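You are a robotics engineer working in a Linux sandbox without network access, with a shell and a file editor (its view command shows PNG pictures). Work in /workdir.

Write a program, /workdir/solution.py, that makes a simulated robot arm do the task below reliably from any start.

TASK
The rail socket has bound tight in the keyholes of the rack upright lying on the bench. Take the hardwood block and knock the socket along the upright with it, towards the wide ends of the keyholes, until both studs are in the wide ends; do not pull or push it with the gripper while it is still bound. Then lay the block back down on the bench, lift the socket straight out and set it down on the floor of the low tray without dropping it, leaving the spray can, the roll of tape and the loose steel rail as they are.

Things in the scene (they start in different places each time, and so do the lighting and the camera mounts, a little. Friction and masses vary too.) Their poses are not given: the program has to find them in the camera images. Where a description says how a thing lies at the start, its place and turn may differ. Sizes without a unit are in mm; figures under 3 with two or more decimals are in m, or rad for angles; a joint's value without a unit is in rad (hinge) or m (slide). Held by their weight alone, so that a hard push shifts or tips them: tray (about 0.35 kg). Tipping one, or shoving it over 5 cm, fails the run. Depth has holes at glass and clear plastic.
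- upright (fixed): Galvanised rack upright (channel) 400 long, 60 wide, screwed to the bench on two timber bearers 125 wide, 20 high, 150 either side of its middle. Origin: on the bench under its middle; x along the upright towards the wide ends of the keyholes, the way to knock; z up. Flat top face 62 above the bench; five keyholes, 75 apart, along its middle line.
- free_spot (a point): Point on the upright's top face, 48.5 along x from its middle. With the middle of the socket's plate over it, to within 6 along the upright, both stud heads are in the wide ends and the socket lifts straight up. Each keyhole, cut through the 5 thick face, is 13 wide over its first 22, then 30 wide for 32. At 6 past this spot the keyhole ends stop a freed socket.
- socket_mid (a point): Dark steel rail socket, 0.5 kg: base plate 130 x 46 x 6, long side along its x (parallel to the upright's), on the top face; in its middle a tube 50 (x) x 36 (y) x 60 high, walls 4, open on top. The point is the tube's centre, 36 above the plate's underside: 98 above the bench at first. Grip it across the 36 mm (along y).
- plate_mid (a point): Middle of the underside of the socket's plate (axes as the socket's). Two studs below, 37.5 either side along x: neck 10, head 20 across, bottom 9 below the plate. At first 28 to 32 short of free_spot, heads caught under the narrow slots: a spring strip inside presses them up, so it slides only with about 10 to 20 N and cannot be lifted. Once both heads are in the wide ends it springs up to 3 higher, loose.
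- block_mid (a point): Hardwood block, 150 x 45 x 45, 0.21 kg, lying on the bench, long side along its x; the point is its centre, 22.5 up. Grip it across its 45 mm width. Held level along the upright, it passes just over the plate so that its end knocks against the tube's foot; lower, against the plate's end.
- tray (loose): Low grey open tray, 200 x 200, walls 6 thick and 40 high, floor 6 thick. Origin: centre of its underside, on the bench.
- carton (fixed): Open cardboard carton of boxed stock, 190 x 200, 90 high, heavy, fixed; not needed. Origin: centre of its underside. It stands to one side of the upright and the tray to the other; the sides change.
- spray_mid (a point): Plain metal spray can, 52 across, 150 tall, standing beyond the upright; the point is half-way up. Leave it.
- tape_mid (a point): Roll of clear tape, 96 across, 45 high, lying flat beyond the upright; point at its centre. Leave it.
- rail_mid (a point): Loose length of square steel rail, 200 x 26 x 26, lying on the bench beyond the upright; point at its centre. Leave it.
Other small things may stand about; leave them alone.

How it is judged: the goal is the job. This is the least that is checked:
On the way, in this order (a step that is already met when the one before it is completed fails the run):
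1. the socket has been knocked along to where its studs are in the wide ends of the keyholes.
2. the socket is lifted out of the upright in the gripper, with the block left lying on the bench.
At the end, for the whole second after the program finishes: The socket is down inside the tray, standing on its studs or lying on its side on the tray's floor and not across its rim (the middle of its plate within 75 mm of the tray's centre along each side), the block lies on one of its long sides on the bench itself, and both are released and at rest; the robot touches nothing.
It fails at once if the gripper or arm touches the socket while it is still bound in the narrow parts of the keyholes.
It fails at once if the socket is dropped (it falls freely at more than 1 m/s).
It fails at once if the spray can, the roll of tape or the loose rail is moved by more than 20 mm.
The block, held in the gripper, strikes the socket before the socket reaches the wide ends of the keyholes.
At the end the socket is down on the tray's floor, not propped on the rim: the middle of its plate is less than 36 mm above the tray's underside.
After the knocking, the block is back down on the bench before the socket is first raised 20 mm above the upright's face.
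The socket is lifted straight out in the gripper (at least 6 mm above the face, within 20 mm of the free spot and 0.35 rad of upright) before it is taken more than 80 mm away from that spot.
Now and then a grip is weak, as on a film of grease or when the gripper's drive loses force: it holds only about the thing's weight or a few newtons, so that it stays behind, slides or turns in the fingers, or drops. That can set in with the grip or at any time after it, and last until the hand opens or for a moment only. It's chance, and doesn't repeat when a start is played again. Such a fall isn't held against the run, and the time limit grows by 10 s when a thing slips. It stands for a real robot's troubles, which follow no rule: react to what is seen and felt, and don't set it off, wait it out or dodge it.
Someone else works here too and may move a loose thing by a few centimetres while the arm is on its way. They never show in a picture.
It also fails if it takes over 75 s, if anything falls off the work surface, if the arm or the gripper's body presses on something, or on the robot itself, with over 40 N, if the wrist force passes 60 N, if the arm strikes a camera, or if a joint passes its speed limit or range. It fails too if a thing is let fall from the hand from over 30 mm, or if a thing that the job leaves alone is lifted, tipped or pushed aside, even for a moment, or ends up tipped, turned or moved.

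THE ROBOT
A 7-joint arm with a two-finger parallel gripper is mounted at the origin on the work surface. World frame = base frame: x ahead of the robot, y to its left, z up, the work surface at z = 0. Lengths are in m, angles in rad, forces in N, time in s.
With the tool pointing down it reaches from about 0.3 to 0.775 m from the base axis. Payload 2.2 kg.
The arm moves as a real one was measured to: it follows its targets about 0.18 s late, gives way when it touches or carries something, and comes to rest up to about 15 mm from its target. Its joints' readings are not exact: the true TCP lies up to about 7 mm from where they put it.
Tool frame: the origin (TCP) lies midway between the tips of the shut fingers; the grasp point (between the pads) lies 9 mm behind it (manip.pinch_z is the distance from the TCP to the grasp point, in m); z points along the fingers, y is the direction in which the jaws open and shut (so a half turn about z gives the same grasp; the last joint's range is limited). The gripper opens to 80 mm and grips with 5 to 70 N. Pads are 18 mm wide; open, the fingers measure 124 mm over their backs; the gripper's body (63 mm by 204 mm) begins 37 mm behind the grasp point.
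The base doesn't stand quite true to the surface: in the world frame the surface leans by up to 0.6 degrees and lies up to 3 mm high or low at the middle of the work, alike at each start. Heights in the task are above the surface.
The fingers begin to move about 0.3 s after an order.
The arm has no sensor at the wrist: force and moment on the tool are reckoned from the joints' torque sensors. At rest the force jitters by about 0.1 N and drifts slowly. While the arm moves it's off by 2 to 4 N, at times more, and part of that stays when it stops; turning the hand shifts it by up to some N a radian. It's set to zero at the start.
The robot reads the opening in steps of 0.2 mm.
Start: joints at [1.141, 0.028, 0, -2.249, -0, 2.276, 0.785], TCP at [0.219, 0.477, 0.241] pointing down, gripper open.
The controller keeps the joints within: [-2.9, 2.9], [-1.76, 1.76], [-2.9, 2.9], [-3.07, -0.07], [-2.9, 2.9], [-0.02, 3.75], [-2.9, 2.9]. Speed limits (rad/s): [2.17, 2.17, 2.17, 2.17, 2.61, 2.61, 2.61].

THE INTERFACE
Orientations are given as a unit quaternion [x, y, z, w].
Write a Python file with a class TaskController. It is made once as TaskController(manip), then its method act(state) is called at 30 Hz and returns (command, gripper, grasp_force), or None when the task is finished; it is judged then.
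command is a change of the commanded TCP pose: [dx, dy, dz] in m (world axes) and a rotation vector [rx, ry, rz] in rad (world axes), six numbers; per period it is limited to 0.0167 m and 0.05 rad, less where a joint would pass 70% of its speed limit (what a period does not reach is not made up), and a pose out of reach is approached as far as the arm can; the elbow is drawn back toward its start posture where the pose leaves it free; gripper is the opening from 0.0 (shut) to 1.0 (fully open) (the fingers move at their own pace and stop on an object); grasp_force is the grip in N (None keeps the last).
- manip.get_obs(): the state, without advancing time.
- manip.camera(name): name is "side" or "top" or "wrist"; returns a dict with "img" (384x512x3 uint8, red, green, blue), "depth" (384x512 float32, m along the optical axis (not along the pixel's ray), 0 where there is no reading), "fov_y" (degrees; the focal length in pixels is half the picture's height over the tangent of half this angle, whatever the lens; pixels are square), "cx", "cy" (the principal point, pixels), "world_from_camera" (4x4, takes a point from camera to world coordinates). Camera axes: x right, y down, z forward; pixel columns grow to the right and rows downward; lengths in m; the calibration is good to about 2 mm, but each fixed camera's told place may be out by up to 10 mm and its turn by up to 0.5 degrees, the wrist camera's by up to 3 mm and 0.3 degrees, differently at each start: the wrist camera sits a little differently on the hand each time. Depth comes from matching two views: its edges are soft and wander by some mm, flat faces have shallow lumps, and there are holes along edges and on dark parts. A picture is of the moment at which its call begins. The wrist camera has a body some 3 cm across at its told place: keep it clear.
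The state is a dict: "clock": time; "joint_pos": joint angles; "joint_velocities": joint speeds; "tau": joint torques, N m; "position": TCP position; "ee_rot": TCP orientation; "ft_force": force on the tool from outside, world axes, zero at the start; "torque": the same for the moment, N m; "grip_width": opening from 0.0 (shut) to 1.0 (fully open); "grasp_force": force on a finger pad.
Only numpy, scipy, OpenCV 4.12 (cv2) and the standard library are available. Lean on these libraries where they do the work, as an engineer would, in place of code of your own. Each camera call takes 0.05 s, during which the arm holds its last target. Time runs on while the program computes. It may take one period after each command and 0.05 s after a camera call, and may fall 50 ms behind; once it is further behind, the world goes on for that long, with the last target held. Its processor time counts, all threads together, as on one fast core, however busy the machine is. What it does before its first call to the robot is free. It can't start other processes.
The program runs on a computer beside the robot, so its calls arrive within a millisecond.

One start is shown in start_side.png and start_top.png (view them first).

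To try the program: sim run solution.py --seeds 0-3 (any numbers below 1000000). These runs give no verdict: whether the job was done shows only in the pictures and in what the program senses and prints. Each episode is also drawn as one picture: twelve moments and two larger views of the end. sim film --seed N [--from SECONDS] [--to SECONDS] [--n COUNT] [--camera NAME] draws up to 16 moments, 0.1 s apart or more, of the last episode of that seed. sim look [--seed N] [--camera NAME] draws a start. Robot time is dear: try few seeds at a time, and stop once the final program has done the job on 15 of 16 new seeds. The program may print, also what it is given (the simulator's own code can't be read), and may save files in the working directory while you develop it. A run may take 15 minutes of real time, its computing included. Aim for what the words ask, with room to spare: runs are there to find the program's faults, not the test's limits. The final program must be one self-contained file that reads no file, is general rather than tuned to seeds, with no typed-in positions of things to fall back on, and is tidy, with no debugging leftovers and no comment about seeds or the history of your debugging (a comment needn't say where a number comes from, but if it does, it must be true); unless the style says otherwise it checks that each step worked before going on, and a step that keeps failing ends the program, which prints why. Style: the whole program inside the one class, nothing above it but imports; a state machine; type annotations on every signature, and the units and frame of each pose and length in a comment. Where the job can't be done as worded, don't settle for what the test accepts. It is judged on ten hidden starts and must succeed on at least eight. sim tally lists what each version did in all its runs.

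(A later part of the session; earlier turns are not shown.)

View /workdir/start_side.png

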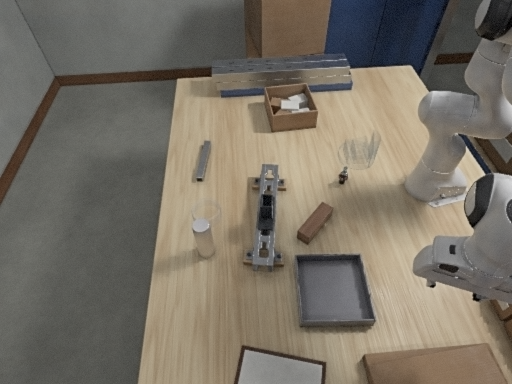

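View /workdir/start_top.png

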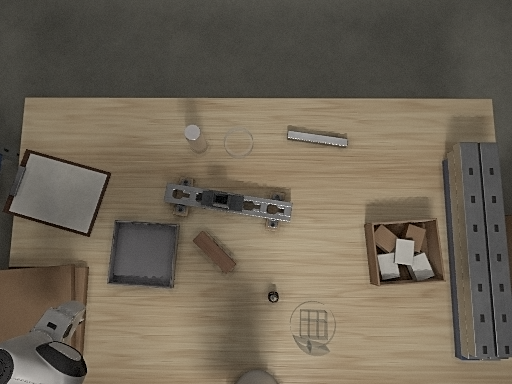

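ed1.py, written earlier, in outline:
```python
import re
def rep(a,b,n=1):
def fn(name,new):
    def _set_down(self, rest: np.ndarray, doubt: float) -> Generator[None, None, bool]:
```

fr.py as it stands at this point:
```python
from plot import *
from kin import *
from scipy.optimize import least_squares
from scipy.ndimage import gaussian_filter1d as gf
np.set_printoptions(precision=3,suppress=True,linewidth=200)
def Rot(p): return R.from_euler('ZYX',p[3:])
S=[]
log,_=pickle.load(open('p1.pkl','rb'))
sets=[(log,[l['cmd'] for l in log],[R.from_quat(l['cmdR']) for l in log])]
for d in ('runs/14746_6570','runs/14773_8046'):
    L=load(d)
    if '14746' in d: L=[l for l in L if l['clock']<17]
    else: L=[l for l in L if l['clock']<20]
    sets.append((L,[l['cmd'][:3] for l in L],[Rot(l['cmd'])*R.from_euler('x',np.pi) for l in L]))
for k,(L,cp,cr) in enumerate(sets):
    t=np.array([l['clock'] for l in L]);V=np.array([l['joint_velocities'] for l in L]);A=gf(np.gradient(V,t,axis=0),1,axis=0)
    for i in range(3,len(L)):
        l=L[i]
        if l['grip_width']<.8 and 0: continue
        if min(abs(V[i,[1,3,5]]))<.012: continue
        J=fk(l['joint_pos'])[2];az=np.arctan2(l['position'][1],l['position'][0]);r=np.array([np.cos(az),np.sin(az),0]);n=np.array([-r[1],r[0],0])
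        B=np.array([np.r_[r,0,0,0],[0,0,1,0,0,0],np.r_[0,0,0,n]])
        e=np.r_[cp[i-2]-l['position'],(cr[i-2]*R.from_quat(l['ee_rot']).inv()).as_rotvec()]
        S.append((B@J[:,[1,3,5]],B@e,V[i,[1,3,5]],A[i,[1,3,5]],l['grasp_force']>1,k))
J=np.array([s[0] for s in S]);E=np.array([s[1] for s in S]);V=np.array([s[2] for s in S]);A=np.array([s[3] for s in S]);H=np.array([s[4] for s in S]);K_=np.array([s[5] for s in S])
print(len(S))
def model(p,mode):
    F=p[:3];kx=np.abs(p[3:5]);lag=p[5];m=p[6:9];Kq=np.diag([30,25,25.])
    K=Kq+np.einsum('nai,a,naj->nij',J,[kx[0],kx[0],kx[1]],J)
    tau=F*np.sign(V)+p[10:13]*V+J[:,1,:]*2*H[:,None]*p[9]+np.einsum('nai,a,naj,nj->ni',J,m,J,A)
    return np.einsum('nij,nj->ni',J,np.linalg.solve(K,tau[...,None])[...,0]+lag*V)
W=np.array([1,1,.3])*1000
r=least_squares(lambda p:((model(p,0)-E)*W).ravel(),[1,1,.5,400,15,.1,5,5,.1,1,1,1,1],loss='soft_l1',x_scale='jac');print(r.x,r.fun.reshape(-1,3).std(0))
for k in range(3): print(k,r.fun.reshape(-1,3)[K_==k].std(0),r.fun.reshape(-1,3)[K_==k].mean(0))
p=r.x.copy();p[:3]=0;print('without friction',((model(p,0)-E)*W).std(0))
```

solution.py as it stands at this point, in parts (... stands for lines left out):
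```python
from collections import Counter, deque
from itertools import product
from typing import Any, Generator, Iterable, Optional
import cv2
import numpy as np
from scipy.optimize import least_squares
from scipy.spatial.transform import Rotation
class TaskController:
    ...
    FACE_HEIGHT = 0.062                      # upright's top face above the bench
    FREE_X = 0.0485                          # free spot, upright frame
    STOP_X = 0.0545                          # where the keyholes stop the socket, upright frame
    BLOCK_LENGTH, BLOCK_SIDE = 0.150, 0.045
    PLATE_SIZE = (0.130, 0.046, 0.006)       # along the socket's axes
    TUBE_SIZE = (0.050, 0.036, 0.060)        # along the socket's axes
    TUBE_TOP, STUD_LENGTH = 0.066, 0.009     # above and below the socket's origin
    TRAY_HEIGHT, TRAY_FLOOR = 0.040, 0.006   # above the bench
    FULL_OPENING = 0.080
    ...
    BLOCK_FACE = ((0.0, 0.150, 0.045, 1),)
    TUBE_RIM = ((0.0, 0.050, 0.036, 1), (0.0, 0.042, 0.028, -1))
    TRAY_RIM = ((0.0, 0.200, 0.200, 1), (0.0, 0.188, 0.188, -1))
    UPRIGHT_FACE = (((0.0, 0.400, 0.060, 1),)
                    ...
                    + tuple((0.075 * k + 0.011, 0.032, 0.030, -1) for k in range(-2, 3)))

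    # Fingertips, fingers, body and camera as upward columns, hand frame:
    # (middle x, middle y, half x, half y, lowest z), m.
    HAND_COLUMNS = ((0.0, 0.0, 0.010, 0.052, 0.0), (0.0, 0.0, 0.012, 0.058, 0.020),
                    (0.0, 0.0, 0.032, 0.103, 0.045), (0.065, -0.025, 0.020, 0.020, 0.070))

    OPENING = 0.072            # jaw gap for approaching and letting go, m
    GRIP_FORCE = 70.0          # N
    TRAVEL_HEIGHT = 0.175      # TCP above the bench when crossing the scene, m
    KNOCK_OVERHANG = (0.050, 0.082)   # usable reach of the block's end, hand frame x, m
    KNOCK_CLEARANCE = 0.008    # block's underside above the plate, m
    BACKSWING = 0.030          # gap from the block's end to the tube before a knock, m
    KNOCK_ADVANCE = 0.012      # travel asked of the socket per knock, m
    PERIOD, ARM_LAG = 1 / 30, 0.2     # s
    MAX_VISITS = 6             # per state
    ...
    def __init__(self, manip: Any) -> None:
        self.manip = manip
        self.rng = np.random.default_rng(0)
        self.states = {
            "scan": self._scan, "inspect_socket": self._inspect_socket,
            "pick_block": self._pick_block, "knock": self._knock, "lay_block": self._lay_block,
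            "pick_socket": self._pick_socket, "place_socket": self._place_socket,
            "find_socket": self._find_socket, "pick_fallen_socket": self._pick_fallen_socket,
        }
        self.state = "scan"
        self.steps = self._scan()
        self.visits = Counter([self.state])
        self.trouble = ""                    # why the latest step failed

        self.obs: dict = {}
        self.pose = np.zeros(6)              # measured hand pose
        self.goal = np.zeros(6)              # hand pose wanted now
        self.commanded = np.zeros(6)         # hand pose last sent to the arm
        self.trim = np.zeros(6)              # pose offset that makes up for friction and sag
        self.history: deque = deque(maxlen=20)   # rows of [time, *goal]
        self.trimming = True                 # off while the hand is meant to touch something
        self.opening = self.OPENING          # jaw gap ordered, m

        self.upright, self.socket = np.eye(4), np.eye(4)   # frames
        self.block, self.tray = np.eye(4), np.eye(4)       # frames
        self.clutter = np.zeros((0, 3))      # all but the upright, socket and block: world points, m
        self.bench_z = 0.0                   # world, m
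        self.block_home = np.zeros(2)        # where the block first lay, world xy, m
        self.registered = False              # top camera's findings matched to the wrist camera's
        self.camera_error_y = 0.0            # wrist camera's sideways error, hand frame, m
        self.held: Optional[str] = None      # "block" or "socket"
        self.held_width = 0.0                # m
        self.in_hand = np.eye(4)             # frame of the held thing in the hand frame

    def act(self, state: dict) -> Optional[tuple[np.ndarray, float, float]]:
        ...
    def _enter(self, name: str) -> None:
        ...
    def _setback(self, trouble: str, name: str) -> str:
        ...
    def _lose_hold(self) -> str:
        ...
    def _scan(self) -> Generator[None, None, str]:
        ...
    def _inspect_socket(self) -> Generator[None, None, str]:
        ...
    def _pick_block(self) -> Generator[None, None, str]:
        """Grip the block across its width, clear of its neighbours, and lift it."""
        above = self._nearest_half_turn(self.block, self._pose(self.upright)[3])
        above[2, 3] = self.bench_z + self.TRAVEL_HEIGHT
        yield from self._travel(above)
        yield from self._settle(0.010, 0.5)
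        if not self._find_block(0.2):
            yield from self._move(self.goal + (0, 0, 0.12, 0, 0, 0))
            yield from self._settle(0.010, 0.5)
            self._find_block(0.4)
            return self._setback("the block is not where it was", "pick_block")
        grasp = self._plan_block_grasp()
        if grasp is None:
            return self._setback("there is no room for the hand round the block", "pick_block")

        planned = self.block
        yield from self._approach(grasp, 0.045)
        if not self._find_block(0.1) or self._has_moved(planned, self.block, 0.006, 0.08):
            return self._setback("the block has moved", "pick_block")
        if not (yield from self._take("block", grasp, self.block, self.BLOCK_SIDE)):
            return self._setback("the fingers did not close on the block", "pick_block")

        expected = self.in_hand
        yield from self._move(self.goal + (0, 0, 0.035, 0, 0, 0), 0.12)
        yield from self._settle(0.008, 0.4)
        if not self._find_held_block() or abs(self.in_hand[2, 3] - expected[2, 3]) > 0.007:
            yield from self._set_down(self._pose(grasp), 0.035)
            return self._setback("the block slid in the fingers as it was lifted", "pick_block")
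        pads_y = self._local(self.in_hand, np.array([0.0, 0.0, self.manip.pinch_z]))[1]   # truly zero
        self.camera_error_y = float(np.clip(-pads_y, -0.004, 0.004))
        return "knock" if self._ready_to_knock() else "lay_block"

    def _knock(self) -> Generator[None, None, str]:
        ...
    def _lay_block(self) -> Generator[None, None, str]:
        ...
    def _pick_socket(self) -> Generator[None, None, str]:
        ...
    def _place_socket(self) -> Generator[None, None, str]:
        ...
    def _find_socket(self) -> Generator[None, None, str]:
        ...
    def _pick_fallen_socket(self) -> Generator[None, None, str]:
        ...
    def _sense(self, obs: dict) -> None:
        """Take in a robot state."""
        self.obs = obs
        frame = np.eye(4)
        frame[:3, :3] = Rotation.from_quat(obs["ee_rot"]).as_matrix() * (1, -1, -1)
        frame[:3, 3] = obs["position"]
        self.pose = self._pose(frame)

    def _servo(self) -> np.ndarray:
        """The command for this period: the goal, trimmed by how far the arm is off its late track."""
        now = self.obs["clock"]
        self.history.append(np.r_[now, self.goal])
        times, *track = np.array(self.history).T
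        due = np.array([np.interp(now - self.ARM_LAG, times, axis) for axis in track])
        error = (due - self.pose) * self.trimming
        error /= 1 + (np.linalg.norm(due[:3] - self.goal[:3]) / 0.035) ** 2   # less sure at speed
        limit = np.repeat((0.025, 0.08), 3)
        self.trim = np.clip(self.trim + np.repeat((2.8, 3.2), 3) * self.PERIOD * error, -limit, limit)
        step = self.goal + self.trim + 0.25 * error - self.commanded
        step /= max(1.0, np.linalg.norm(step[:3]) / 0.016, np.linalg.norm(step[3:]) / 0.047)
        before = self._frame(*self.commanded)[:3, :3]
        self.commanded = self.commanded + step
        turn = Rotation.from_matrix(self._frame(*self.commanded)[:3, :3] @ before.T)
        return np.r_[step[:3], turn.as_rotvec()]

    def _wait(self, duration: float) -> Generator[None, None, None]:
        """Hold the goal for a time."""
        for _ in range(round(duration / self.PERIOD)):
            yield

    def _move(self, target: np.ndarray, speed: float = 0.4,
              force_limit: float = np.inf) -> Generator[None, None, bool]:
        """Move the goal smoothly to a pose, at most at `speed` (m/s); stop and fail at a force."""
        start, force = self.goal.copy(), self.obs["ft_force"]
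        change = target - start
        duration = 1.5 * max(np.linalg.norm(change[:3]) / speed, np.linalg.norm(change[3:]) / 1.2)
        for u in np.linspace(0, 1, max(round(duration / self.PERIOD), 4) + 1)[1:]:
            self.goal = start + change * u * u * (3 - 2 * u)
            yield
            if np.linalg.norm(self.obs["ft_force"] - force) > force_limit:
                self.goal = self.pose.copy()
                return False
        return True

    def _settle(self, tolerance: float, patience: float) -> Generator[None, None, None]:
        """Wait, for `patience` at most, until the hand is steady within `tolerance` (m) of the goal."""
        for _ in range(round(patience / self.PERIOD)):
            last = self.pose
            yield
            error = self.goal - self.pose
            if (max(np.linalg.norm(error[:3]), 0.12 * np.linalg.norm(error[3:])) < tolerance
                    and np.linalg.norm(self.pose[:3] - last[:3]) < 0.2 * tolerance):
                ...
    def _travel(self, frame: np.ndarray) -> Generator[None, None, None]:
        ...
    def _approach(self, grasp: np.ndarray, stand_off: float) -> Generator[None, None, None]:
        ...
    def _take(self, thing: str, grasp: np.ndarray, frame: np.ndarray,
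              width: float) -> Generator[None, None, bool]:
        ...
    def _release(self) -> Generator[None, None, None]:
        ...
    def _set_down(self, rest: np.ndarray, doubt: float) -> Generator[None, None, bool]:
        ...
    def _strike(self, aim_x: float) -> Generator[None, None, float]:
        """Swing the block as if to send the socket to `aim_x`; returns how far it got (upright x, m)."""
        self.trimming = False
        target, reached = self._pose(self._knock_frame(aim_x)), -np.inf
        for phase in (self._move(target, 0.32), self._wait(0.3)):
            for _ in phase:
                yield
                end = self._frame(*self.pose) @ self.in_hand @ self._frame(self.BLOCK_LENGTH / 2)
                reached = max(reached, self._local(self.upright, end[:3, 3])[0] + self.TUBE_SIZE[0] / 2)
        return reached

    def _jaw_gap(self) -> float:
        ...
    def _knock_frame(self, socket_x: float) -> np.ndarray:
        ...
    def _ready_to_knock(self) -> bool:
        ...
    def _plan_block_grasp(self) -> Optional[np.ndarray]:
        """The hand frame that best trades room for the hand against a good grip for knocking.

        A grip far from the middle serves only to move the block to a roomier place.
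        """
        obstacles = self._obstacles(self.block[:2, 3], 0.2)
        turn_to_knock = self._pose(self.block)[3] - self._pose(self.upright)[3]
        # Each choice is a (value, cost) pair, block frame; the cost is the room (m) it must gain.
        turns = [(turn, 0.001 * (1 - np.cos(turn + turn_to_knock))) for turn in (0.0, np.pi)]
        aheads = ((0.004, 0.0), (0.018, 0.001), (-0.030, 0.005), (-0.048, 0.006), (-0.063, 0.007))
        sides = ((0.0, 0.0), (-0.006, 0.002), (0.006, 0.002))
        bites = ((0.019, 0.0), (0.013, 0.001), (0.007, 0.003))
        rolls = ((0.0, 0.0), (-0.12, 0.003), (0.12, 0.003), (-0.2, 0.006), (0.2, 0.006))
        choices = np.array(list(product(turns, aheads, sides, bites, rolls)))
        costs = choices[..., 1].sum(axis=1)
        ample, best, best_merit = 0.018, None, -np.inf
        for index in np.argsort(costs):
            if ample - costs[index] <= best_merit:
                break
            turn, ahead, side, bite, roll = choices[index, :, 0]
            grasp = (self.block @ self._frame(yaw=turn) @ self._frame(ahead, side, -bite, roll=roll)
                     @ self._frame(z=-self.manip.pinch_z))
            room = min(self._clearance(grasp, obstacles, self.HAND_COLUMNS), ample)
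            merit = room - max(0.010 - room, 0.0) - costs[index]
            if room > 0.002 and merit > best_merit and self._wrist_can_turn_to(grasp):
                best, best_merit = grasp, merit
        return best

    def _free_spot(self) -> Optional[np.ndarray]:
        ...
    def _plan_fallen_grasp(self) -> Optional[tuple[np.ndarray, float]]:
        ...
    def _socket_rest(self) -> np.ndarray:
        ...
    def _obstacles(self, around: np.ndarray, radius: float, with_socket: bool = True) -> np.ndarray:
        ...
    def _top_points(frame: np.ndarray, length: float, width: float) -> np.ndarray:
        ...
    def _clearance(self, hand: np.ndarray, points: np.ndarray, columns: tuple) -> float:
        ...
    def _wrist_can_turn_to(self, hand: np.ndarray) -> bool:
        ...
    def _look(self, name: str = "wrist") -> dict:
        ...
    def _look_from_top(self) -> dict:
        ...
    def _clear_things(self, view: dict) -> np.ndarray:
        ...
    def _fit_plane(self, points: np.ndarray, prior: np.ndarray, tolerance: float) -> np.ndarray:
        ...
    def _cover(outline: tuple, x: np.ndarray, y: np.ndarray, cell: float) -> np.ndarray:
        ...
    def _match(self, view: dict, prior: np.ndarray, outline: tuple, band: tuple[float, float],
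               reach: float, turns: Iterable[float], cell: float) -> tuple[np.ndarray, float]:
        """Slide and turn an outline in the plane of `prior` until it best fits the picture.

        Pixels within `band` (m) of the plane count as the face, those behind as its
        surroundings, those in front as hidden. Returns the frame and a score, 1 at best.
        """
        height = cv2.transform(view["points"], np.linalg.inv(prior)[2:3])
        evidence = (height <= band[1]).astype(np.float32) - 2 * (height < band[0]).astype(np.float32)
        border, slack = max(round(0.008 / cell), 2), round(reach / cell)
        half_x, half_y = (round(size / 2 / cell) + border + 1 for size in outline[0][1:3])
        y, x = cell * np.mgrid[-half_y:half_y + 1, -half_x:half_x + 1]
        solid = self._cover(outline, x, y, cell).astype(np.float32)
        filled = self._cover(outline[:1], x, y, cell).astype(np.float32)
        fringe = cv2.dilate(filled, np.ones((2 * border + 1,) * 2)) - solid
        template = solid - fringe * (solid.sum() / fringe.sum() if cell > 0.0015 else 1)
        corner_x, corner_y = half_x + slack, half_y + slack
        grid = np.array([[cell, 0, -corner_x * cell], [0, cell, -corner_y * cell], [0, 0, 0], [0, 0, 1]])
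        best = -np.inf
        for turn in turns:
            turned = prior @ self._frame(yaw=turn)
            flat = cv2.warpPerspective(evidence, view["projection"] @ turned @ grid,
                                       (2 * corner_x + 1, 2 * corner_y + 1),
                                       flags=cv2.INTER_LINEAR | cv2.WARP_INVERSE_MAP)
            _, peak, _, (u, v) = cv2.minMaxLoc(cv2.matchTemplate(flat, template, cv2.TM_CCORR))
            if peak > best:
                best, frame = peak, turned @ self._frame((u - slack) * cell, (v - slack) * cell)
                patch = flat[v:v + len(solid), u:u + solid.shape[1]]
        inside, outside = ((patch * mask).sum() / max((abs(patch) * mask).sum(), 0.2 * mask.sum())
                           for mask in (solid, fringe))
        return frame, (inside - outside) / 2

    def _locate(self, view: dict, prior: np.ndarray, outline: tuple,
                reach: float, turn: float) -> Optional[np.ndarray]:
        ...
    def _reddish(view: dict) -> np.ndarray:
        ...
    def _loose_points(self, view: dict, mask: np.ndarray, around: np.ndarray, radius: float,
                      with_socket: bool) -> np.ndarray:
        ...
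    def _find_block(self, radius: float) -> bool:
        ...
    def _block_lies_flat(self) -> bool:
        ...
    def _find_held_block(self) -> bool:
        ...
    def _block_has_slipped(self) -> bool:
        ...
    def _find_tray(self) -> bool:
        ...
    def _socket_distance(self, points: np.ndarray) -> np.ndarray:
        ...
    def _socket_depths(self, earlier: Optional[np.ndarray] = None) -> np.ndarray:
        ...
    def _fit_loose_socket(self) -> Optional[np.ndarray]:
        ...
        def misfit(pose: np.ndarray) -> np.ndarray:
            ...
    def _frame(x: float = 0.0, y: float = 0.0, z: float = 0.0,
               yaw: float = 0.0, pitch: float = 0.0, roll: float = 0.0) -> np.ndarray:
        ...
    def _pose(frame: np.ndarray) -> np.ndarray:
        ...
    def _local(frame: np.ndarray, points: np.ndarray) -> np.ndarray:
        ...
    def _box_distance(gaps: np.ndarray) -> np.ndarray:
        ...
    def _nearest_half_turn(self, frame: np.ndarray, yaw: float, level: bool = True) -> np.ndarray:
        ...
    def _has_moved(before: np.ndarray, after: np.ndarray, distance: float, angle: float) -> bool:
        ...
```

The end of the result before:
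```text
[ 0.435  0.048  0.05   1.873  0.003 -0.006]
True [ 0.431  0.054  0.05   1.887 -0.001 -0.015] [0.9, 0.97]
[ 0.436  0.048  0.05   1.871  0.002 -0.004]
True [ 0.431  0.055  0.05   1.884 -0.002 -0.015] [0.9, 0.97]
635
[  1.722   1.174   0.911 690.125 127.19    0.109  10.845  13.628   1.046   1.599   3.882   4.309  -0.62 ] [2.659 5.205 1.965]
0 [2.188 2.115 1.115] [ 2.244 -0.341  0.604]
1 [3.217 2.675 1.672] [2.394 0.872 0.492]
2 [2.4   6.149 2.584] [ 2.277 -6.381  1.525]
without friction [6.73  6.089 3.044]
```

```bash
cd /workdir; cat >> fr.py <<'E'
def res(p):
    off=np.vstack([np.zeros(3),p[13:16],p[16:19]])[K_]/1000+p[19:22]/1000
    return ((model(p,0)+off-E)*W).ravel()
keep=None
r=least_squares(res,np.r_[1,1,.5,400,15,.1,5,5,.1,1,1,1,1,np.zeros(9)],loss='soft_l1',x_scale='jac');print(r.x,r.fun.reshape(-1,3).std(0),np.median(abs(r.fun.reshape(-1,3)),0))
p=r.x
for i in (20,200,300):
    K=np.diag([30,25,25.])+J[i].T@np.diag([p[3],p[3],p[4]])@J[i];print(J[i]);print(1000*J[i]@np.linalg.inv(K)*p[:3])
E
python3 fr.py | tail -22
```

```text
1 [3.217 2.675 1.672] [2.394 0.872 0.492]
2 [2.4   6.149 2.584] [ 2.277 -6.381  1.525]
without friction [6.73  6.089 3.044]
[  1.645   0.698   1.05  678.026 163.72    0.104  14.909  12.996   1.369   2.017   5.356   5.402  -0.524  -0.767  -1.253   1.246   0.125   5.906  -1.634  -2.393   0.005  -2.839] [2.235 4.105 1.852] [1.417 2.333 1.054]
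[[-0.093  0.415  0.218]
 [-0.474  0.431  0.092]
 [ 0.899 -1.    -1.   ]]
[[ 3.57   1.797 -0.082]
 [-3.129  0.637 -2.318]
 [ 2.311  1.161 -5.336]]
[[-0.099  0.414  0.22 ]
 [-0.513  0.426  0.085]
 [ 0.996 -1.    -1.   ]]
[[ 3.455  1.846 -0.026]
 [-2.965  0.615 -2.361]
 [ 2.382  1.21  -5.253]]
[[-0.294  0.552  0.22 ]
 [-0.495  0.296  0.087]
 [ 0.999 -1.    -1.   ]]
[[ 2.015  1.959 -1.065]
 [-4.255 -0.277 -1.949]
 [ 0.952  1.03  -5.802]]
```

```bash
cd /workdir; sed -i "s/else: L=\[l for l in L if l\['clock'\]<20\]/else: L=[l for l in L if l['clock']<9.5]/" fr.py; python3 fr.py | tail -26;  python3 plot.py runs/14773_8046 0 20
```

View /workdir/plot.png

```text
531
[  2.077   1.435   0.952 798.375 130.214   0.116  12.131  15.84    1.177   1.9     3.619   3.925  -1.118] [2.725 2.5   1.588]
0 [2.133 2.005 1.032] [ 2.158 -0.3    0.584]
1 [3.178 2.708 1.835] [2.365 0.916 0.493]
2 [2.671 2.394 1.834] [ 2.238 -0.725  0.365]
without friction [7.348 3.991 3.383]
[  2.318   0.979   1.113 907.729 170.853   0.115  18.263  18.036   1.642   2.547   4.771   5.437  -1.827  -0.713  -1.182   1.096  -0.059   0.859   0.97   -2.317   0.016  -2.979] [2.166 2.388 1.71 ] [1.395 1.394 0.958]
[[-0.093  0.415  0.218]
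 [-0.474  0.431  0.092]
 [ 0.899 -1.    -1.   ]]
[[ 4.271  2.107 -0.063]
 [-3.576  0.69  -1.978]
 [ 3.34   1.896 -5.666]]
[[-0.099  0.414  0.22 ]
 [-0.513  0.426  0.085]
 [ 0.996 -1.    -1.   ]]
[[ 4.092  2.154 -0.022]
 [-3.358  0.674 -2.009]
 [ 3.41   1.961 -5.583]]
[[-0.294  0.552  0.22 ]
 [-0.495  0.296  0.087]
 [ 0.999 -1.    -1.   ]]
[[ 2.453  2.264 -0.903]
 [-4.933 -0.37  -1.67 ]
 [ 1.244  1.659 -6.194]]
```

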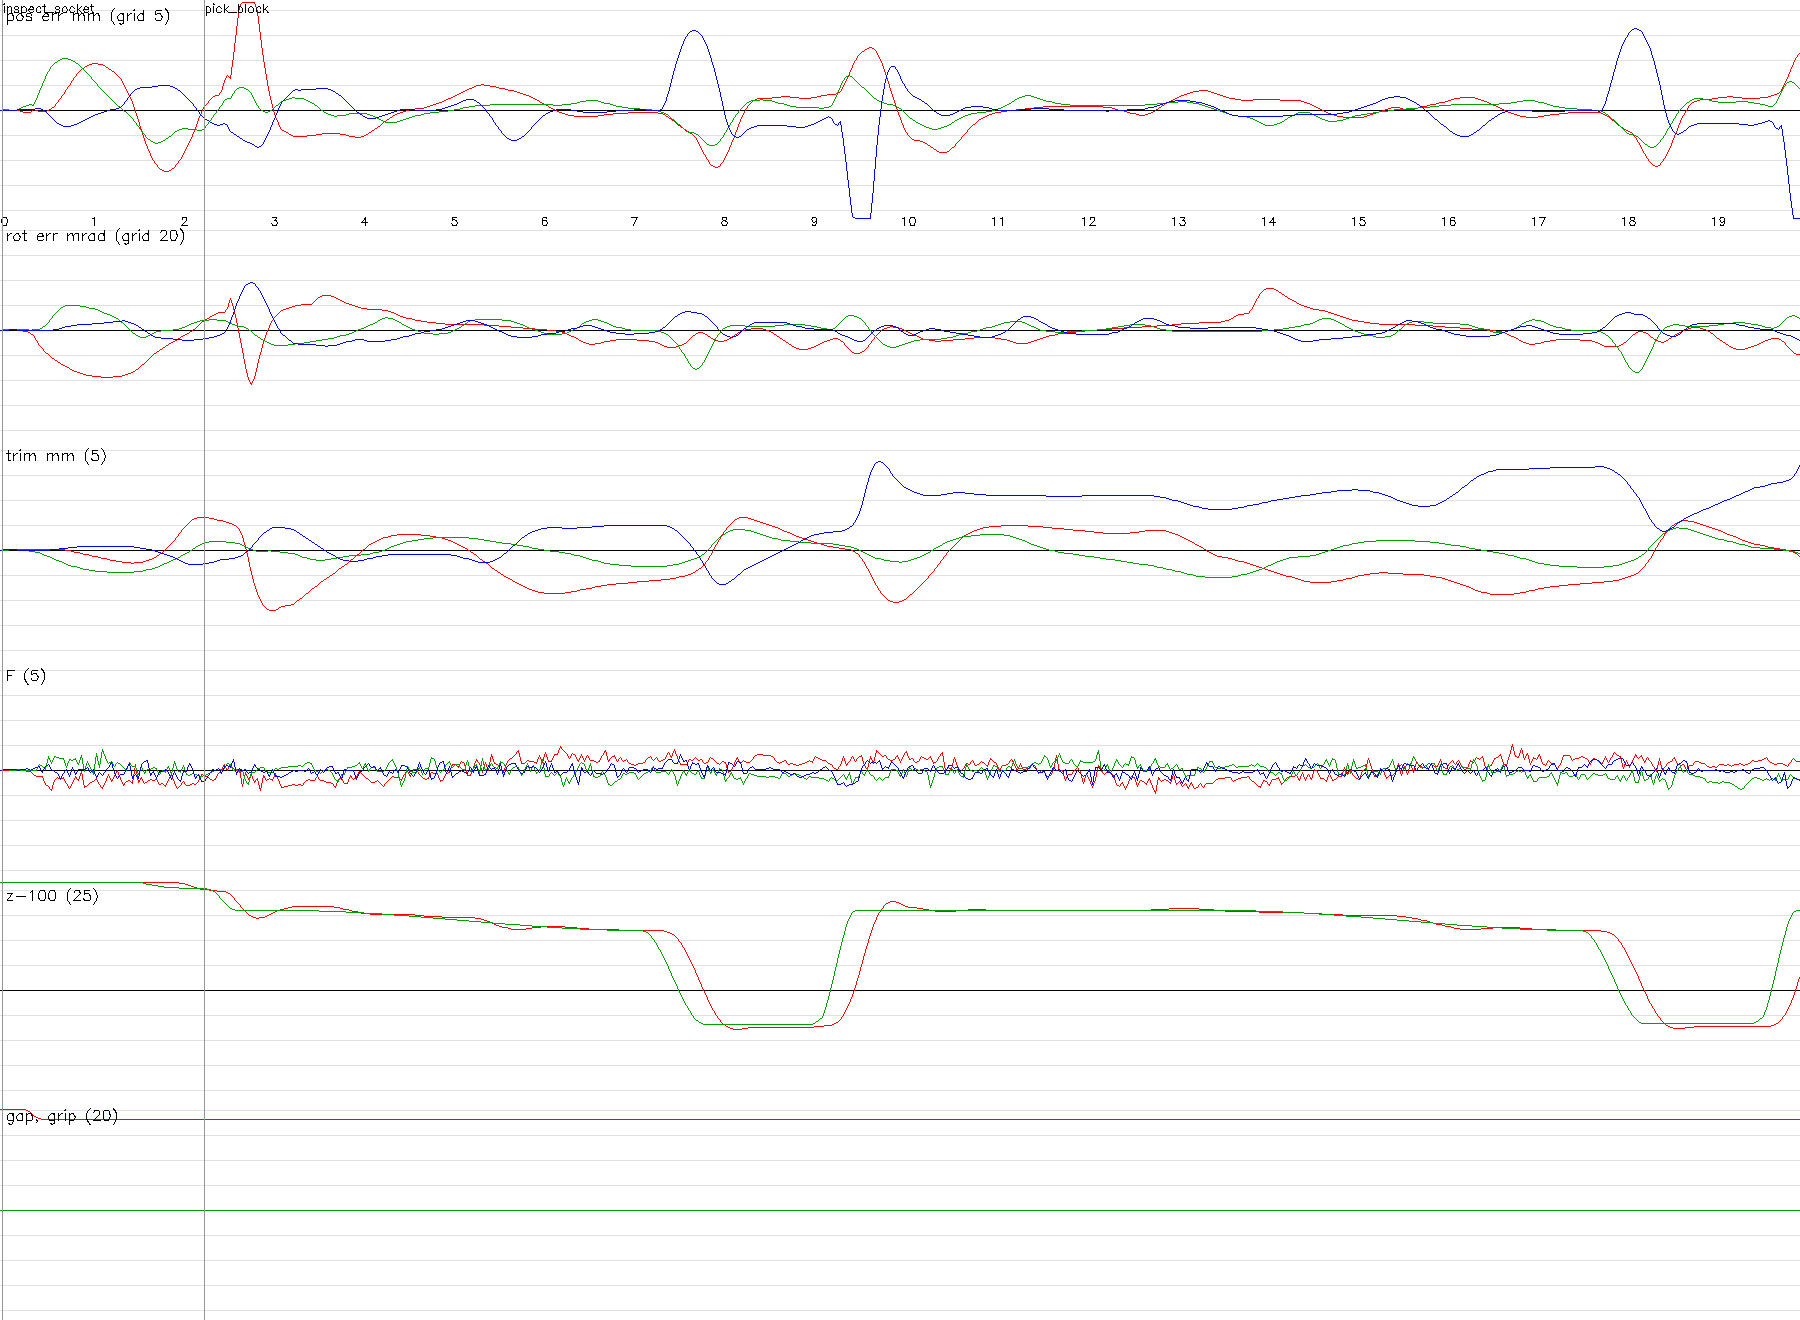

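```bash
cd /workdir; cat > ed2.py <<'E'
import ed1
from ed1 import rep,fn
rep('''    OPENING = 0.072 ''','''    # The arm's give in its own plane, fitted to logged moves. Joints 2, 4 and 6: friction, N m,
    # and stiffness, N m/rad; at the TCP: stiffness outward and upward, N/m, and in tilt, N m/rad.
    JOINT_FRICTION, JOINT_STIFFNESS = (1.75, 1.05, 0.85), (30.0, 25.0, 25.0)
    TCP_STIFFNESS = (820.0, 820.0, 145.0)

    OPENING = 0.072 ''')
rep('''        self.trim = np.zeros(6)              # pose offset that makes up for friction and sag
''','''        self.trim = np.zeros(6)              # pose offset that makes up for sag
        self.lean = np.zeros(3)              # which way joints 2, 4 and 6 are to turn, -1 to 1
''')
fn('_servo','''
    def _servo(self) -> np.ndarray:
        """The command for this period: the goal, plus offsets against joint friction and tracking error."""
        now = self.obs["clock"]
        advance = self.goal - self.history[-1][1:] if self.history else np.zeros(6)
        self.history.append(np.r_[now, self.goal])
        times, *track = np.array(self.history).T
        due = np.array([np.interp(now - self.ARM_LAG, times, axis) for axis in track])
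        error = (due - self.pose) * self.trimming
        error /= 1 + (np.linalg.norm(due[:3] - self.goal[:3]) / 0.025) ** 2   # less sure at speed
        limit = np.repeat((0.025, 0.08), 3)
        self.trim = np.clip(self.trim + np.repeat((2.2, 3.0), 3) * self.PERIOD * error, -limit, limit)

        plane, jacobian = self._arm_plane()
        to_joints = np.linalg.solve(jacobian, plane)
        self.lean = np.clip(self.lean + to_joints @ (advance + 0.1 * error) / 0.003, -1, 1)
        stiffness = np.diag(self.JOINT_STIFFNESS) + jacobian.T @ np.diag(self.TCP_STIFFNESS) @ jacobian
        friction = plane.T @ jacobian @ np.linalg.solve(stiffness, self.lean * self.JOINT_FRICTION)

        step = self.goal + self.trim + friction + 0.25 * error - self.commanded
        step /= max(1.0, np.linalg.norm(step[:3]) / 0.016, np.linalg.norm(step[3:]) / 0.047,
                    abs(to_joints @ step).max() / 0.042)   # all within what the arm takes per period
        before = self._frame(*self.commanded)[:3, :3]
        self.commanded = self.commanded + step
        turn = Rotation.from_matrix(self._frame(*self.commanded)[:3, :3] @ before.T)
        return np.r_[step[:3], turn.as_rotvec()]

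    def _arm_plane(self) -> tuple[np.ndarray, np.ndarray]:
        """Maps to the TCP's (outward m, upward m, tilt rad): from a change of pose, and of joints 2, 4, 6."""
        bearing = np.arctan2(self.goal[1], self.goal[0])
        plane = np.array([[np.cos(bearing), np.sin(bearing), 0, 0, 0, 0], [0, 0, 1, 0, 0, 0],
                          [0, 0, 0, 0, np.cos(self.goal[3] - bearing), np.sin(self.goal[3] - bearing)]])
        q = self.obs["joint_pos"]
        # Shoulder, elbow and wrist as outward + 1j * upward from the base, m.
        joints = np.cumsum([0.333j, (0.0825 + 0.316j) * np.exp(-1j * q[1]),
                            (-0.0825 + 0.384j) * np.exp(1j * (q[3] - q[1]))])
        levers = np.hypot(*self.pose[:2]) + 1j * self.pose[2] - joints
        return plane, np.array([levers.imag, -levers.real, np.ones(3)]) * (1, -1, -1)
''')
fn('_move','''
    def _move(self, target: np.ndarray, speed: float = 0.36, force_limit: float = np.inf,
              acceleration: float = 1.6) -> Generator[None, None, bool]:
        """Move the goal smoothly to a pose, within `speed` (m/s) and `acceleration` (m/s^2).

        Stops and fails if the force on the hand changes by more than `force_limit`.
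        """
        start, force = self.goal.copy(), self.obs["ft_force"]
        change = target - start
        distance, angle = np.linalg.norm(change[:3]), np.linalg.norm(change[3:])
        duration = max(1.5 * distance / speed, np.sqrt(6 * distance / acceleration), 1.5 * angle / 1.25)
        for u in np.linspace(0, 1, max(round(duration / self.PERIOD), 2) + 1)[1:]:
            self.goal = start + change * u * u * (3 - 2 * u)
            yield
            if np.linalg.norm(self.obs["ft_force"] - force) > force_limit:
                self.goal = self.pose.copy()
                return False
        return True
''')
rep("self._move(target, 0.32)","self._move(target, 0.36, acceleration=8.0)")
rep("self.block, 0.006, 0.08)","self.block, 0.010, 0.1)")
rep('''        turn_to_knock = self._pose(self.block)[3] - self._pose(self.upright)[3]
''','''        turn_needed = self._pose(self.block)[3] - self.goal[3]
''')
rep("0.001 * (1 - np.cos(turn + turn_to_knock))","0.002 * (1 - np.cos(turn + turn_needed))")
rep('''        aheads = ((0.004, 0.0), (0.018, 0.001), (-0.030, 0.005), (-0.048, 0.006), (-0.063, 0.007))
''','''        aheads = ((0.004, 0.0), (0.018, 0.001), (-0.030, 0.005), (0.035, 0.005),
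                  (-0.048, 0.006), (0.048, 0.006), (-0.063, 0.007), (0.063, 0.007))
''')
rep('''        inside, outside = ((patch * mask).sum() / max((abs(patch) * mask).sum(), 0.2 * mask.sum())
                           for mask in (solid, fringe))
''','''        least_seen = min(0.2 * solid.sum(), 0.0005 / cell ** 2)   # cells
        inside, outside = ((patch * mask).sum() / max((abs(patch) * mask).sum(), least_seen)
                           for mask in (solid, fringe))
''')
open('solution.py','w').write(ed1.s)
E
python3 ed2.py; sim run dev.py --seeds 30; python3 plot.py $(ls -td runs/* | head -1)
```

View /workdir/plot.png

```text
seed 30: ran (54.3 s, 0.13 s of it while the program computed)
  peaks (forces smoothed over 0.04 s; joint_speed as a share of its limit): {'wrist_N': 26.09, 'joint_speed': 0.71}
  printed:
    /workdir/runs/15001_10084
    0.0 scan -> inspect_socket 
    2.4 inspect_socket -> pick_block socket [19, 0, 0, 0, 0, 0]
       grasp [63, 4, -28, 0, 0, -200] room 10
    8.8 pick_block -> lay_block in_hand [-56, -4, 27, 13, 10, 200] camy 0.3
       set down True [  4.4   3.6  -1.8 -16.  -10.6  -6.7]
    13.8 lay_block -> inspect_socket block [354, 110, 49, 1620, -16, 2]
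    15.7 inspect_socket -> pick_block socket [18, 0, 0, 0, 0, 0]
       grasp [4, 0, -28, 0, 0, 0] room 40
    22.4 pick_block -> knock in_hand [-3, -1, 38, -23, -8, 6] camy -0.9
       strike aim 34.0 reached 30.6
       strike aim 46.2 reached 42.0
       strike aim 54.5 reached 48.9
    31.2 knock -> lay_block in_hand [-5, -1, 38, -12, -32, 6] camy -0.9
       set down True [  7.5   0.5  -4.1  -1.7  -6.5 -33.1]
    36.2 lay_block -> inspect_socket block [348, 109, 50, 1628, -7, -3]
    38.1 inspect_socket -> pick_socket socket [51, 1, 2, 35, 0, 0]
    43.9 pick_socket -> place_socket 
       set down True [ 5.4 -4.  -2.6 -1.3  9.4 -9.2]
    51.3 place_socket -> find_socket 
    53.0 find_socket -> done in tray [4, -2, -25, 1560, 24, 18]
    Done: the socket is in the tray.
seed 30 drawn, picture: /workdir/pics/film_19_30.png
1 run
```

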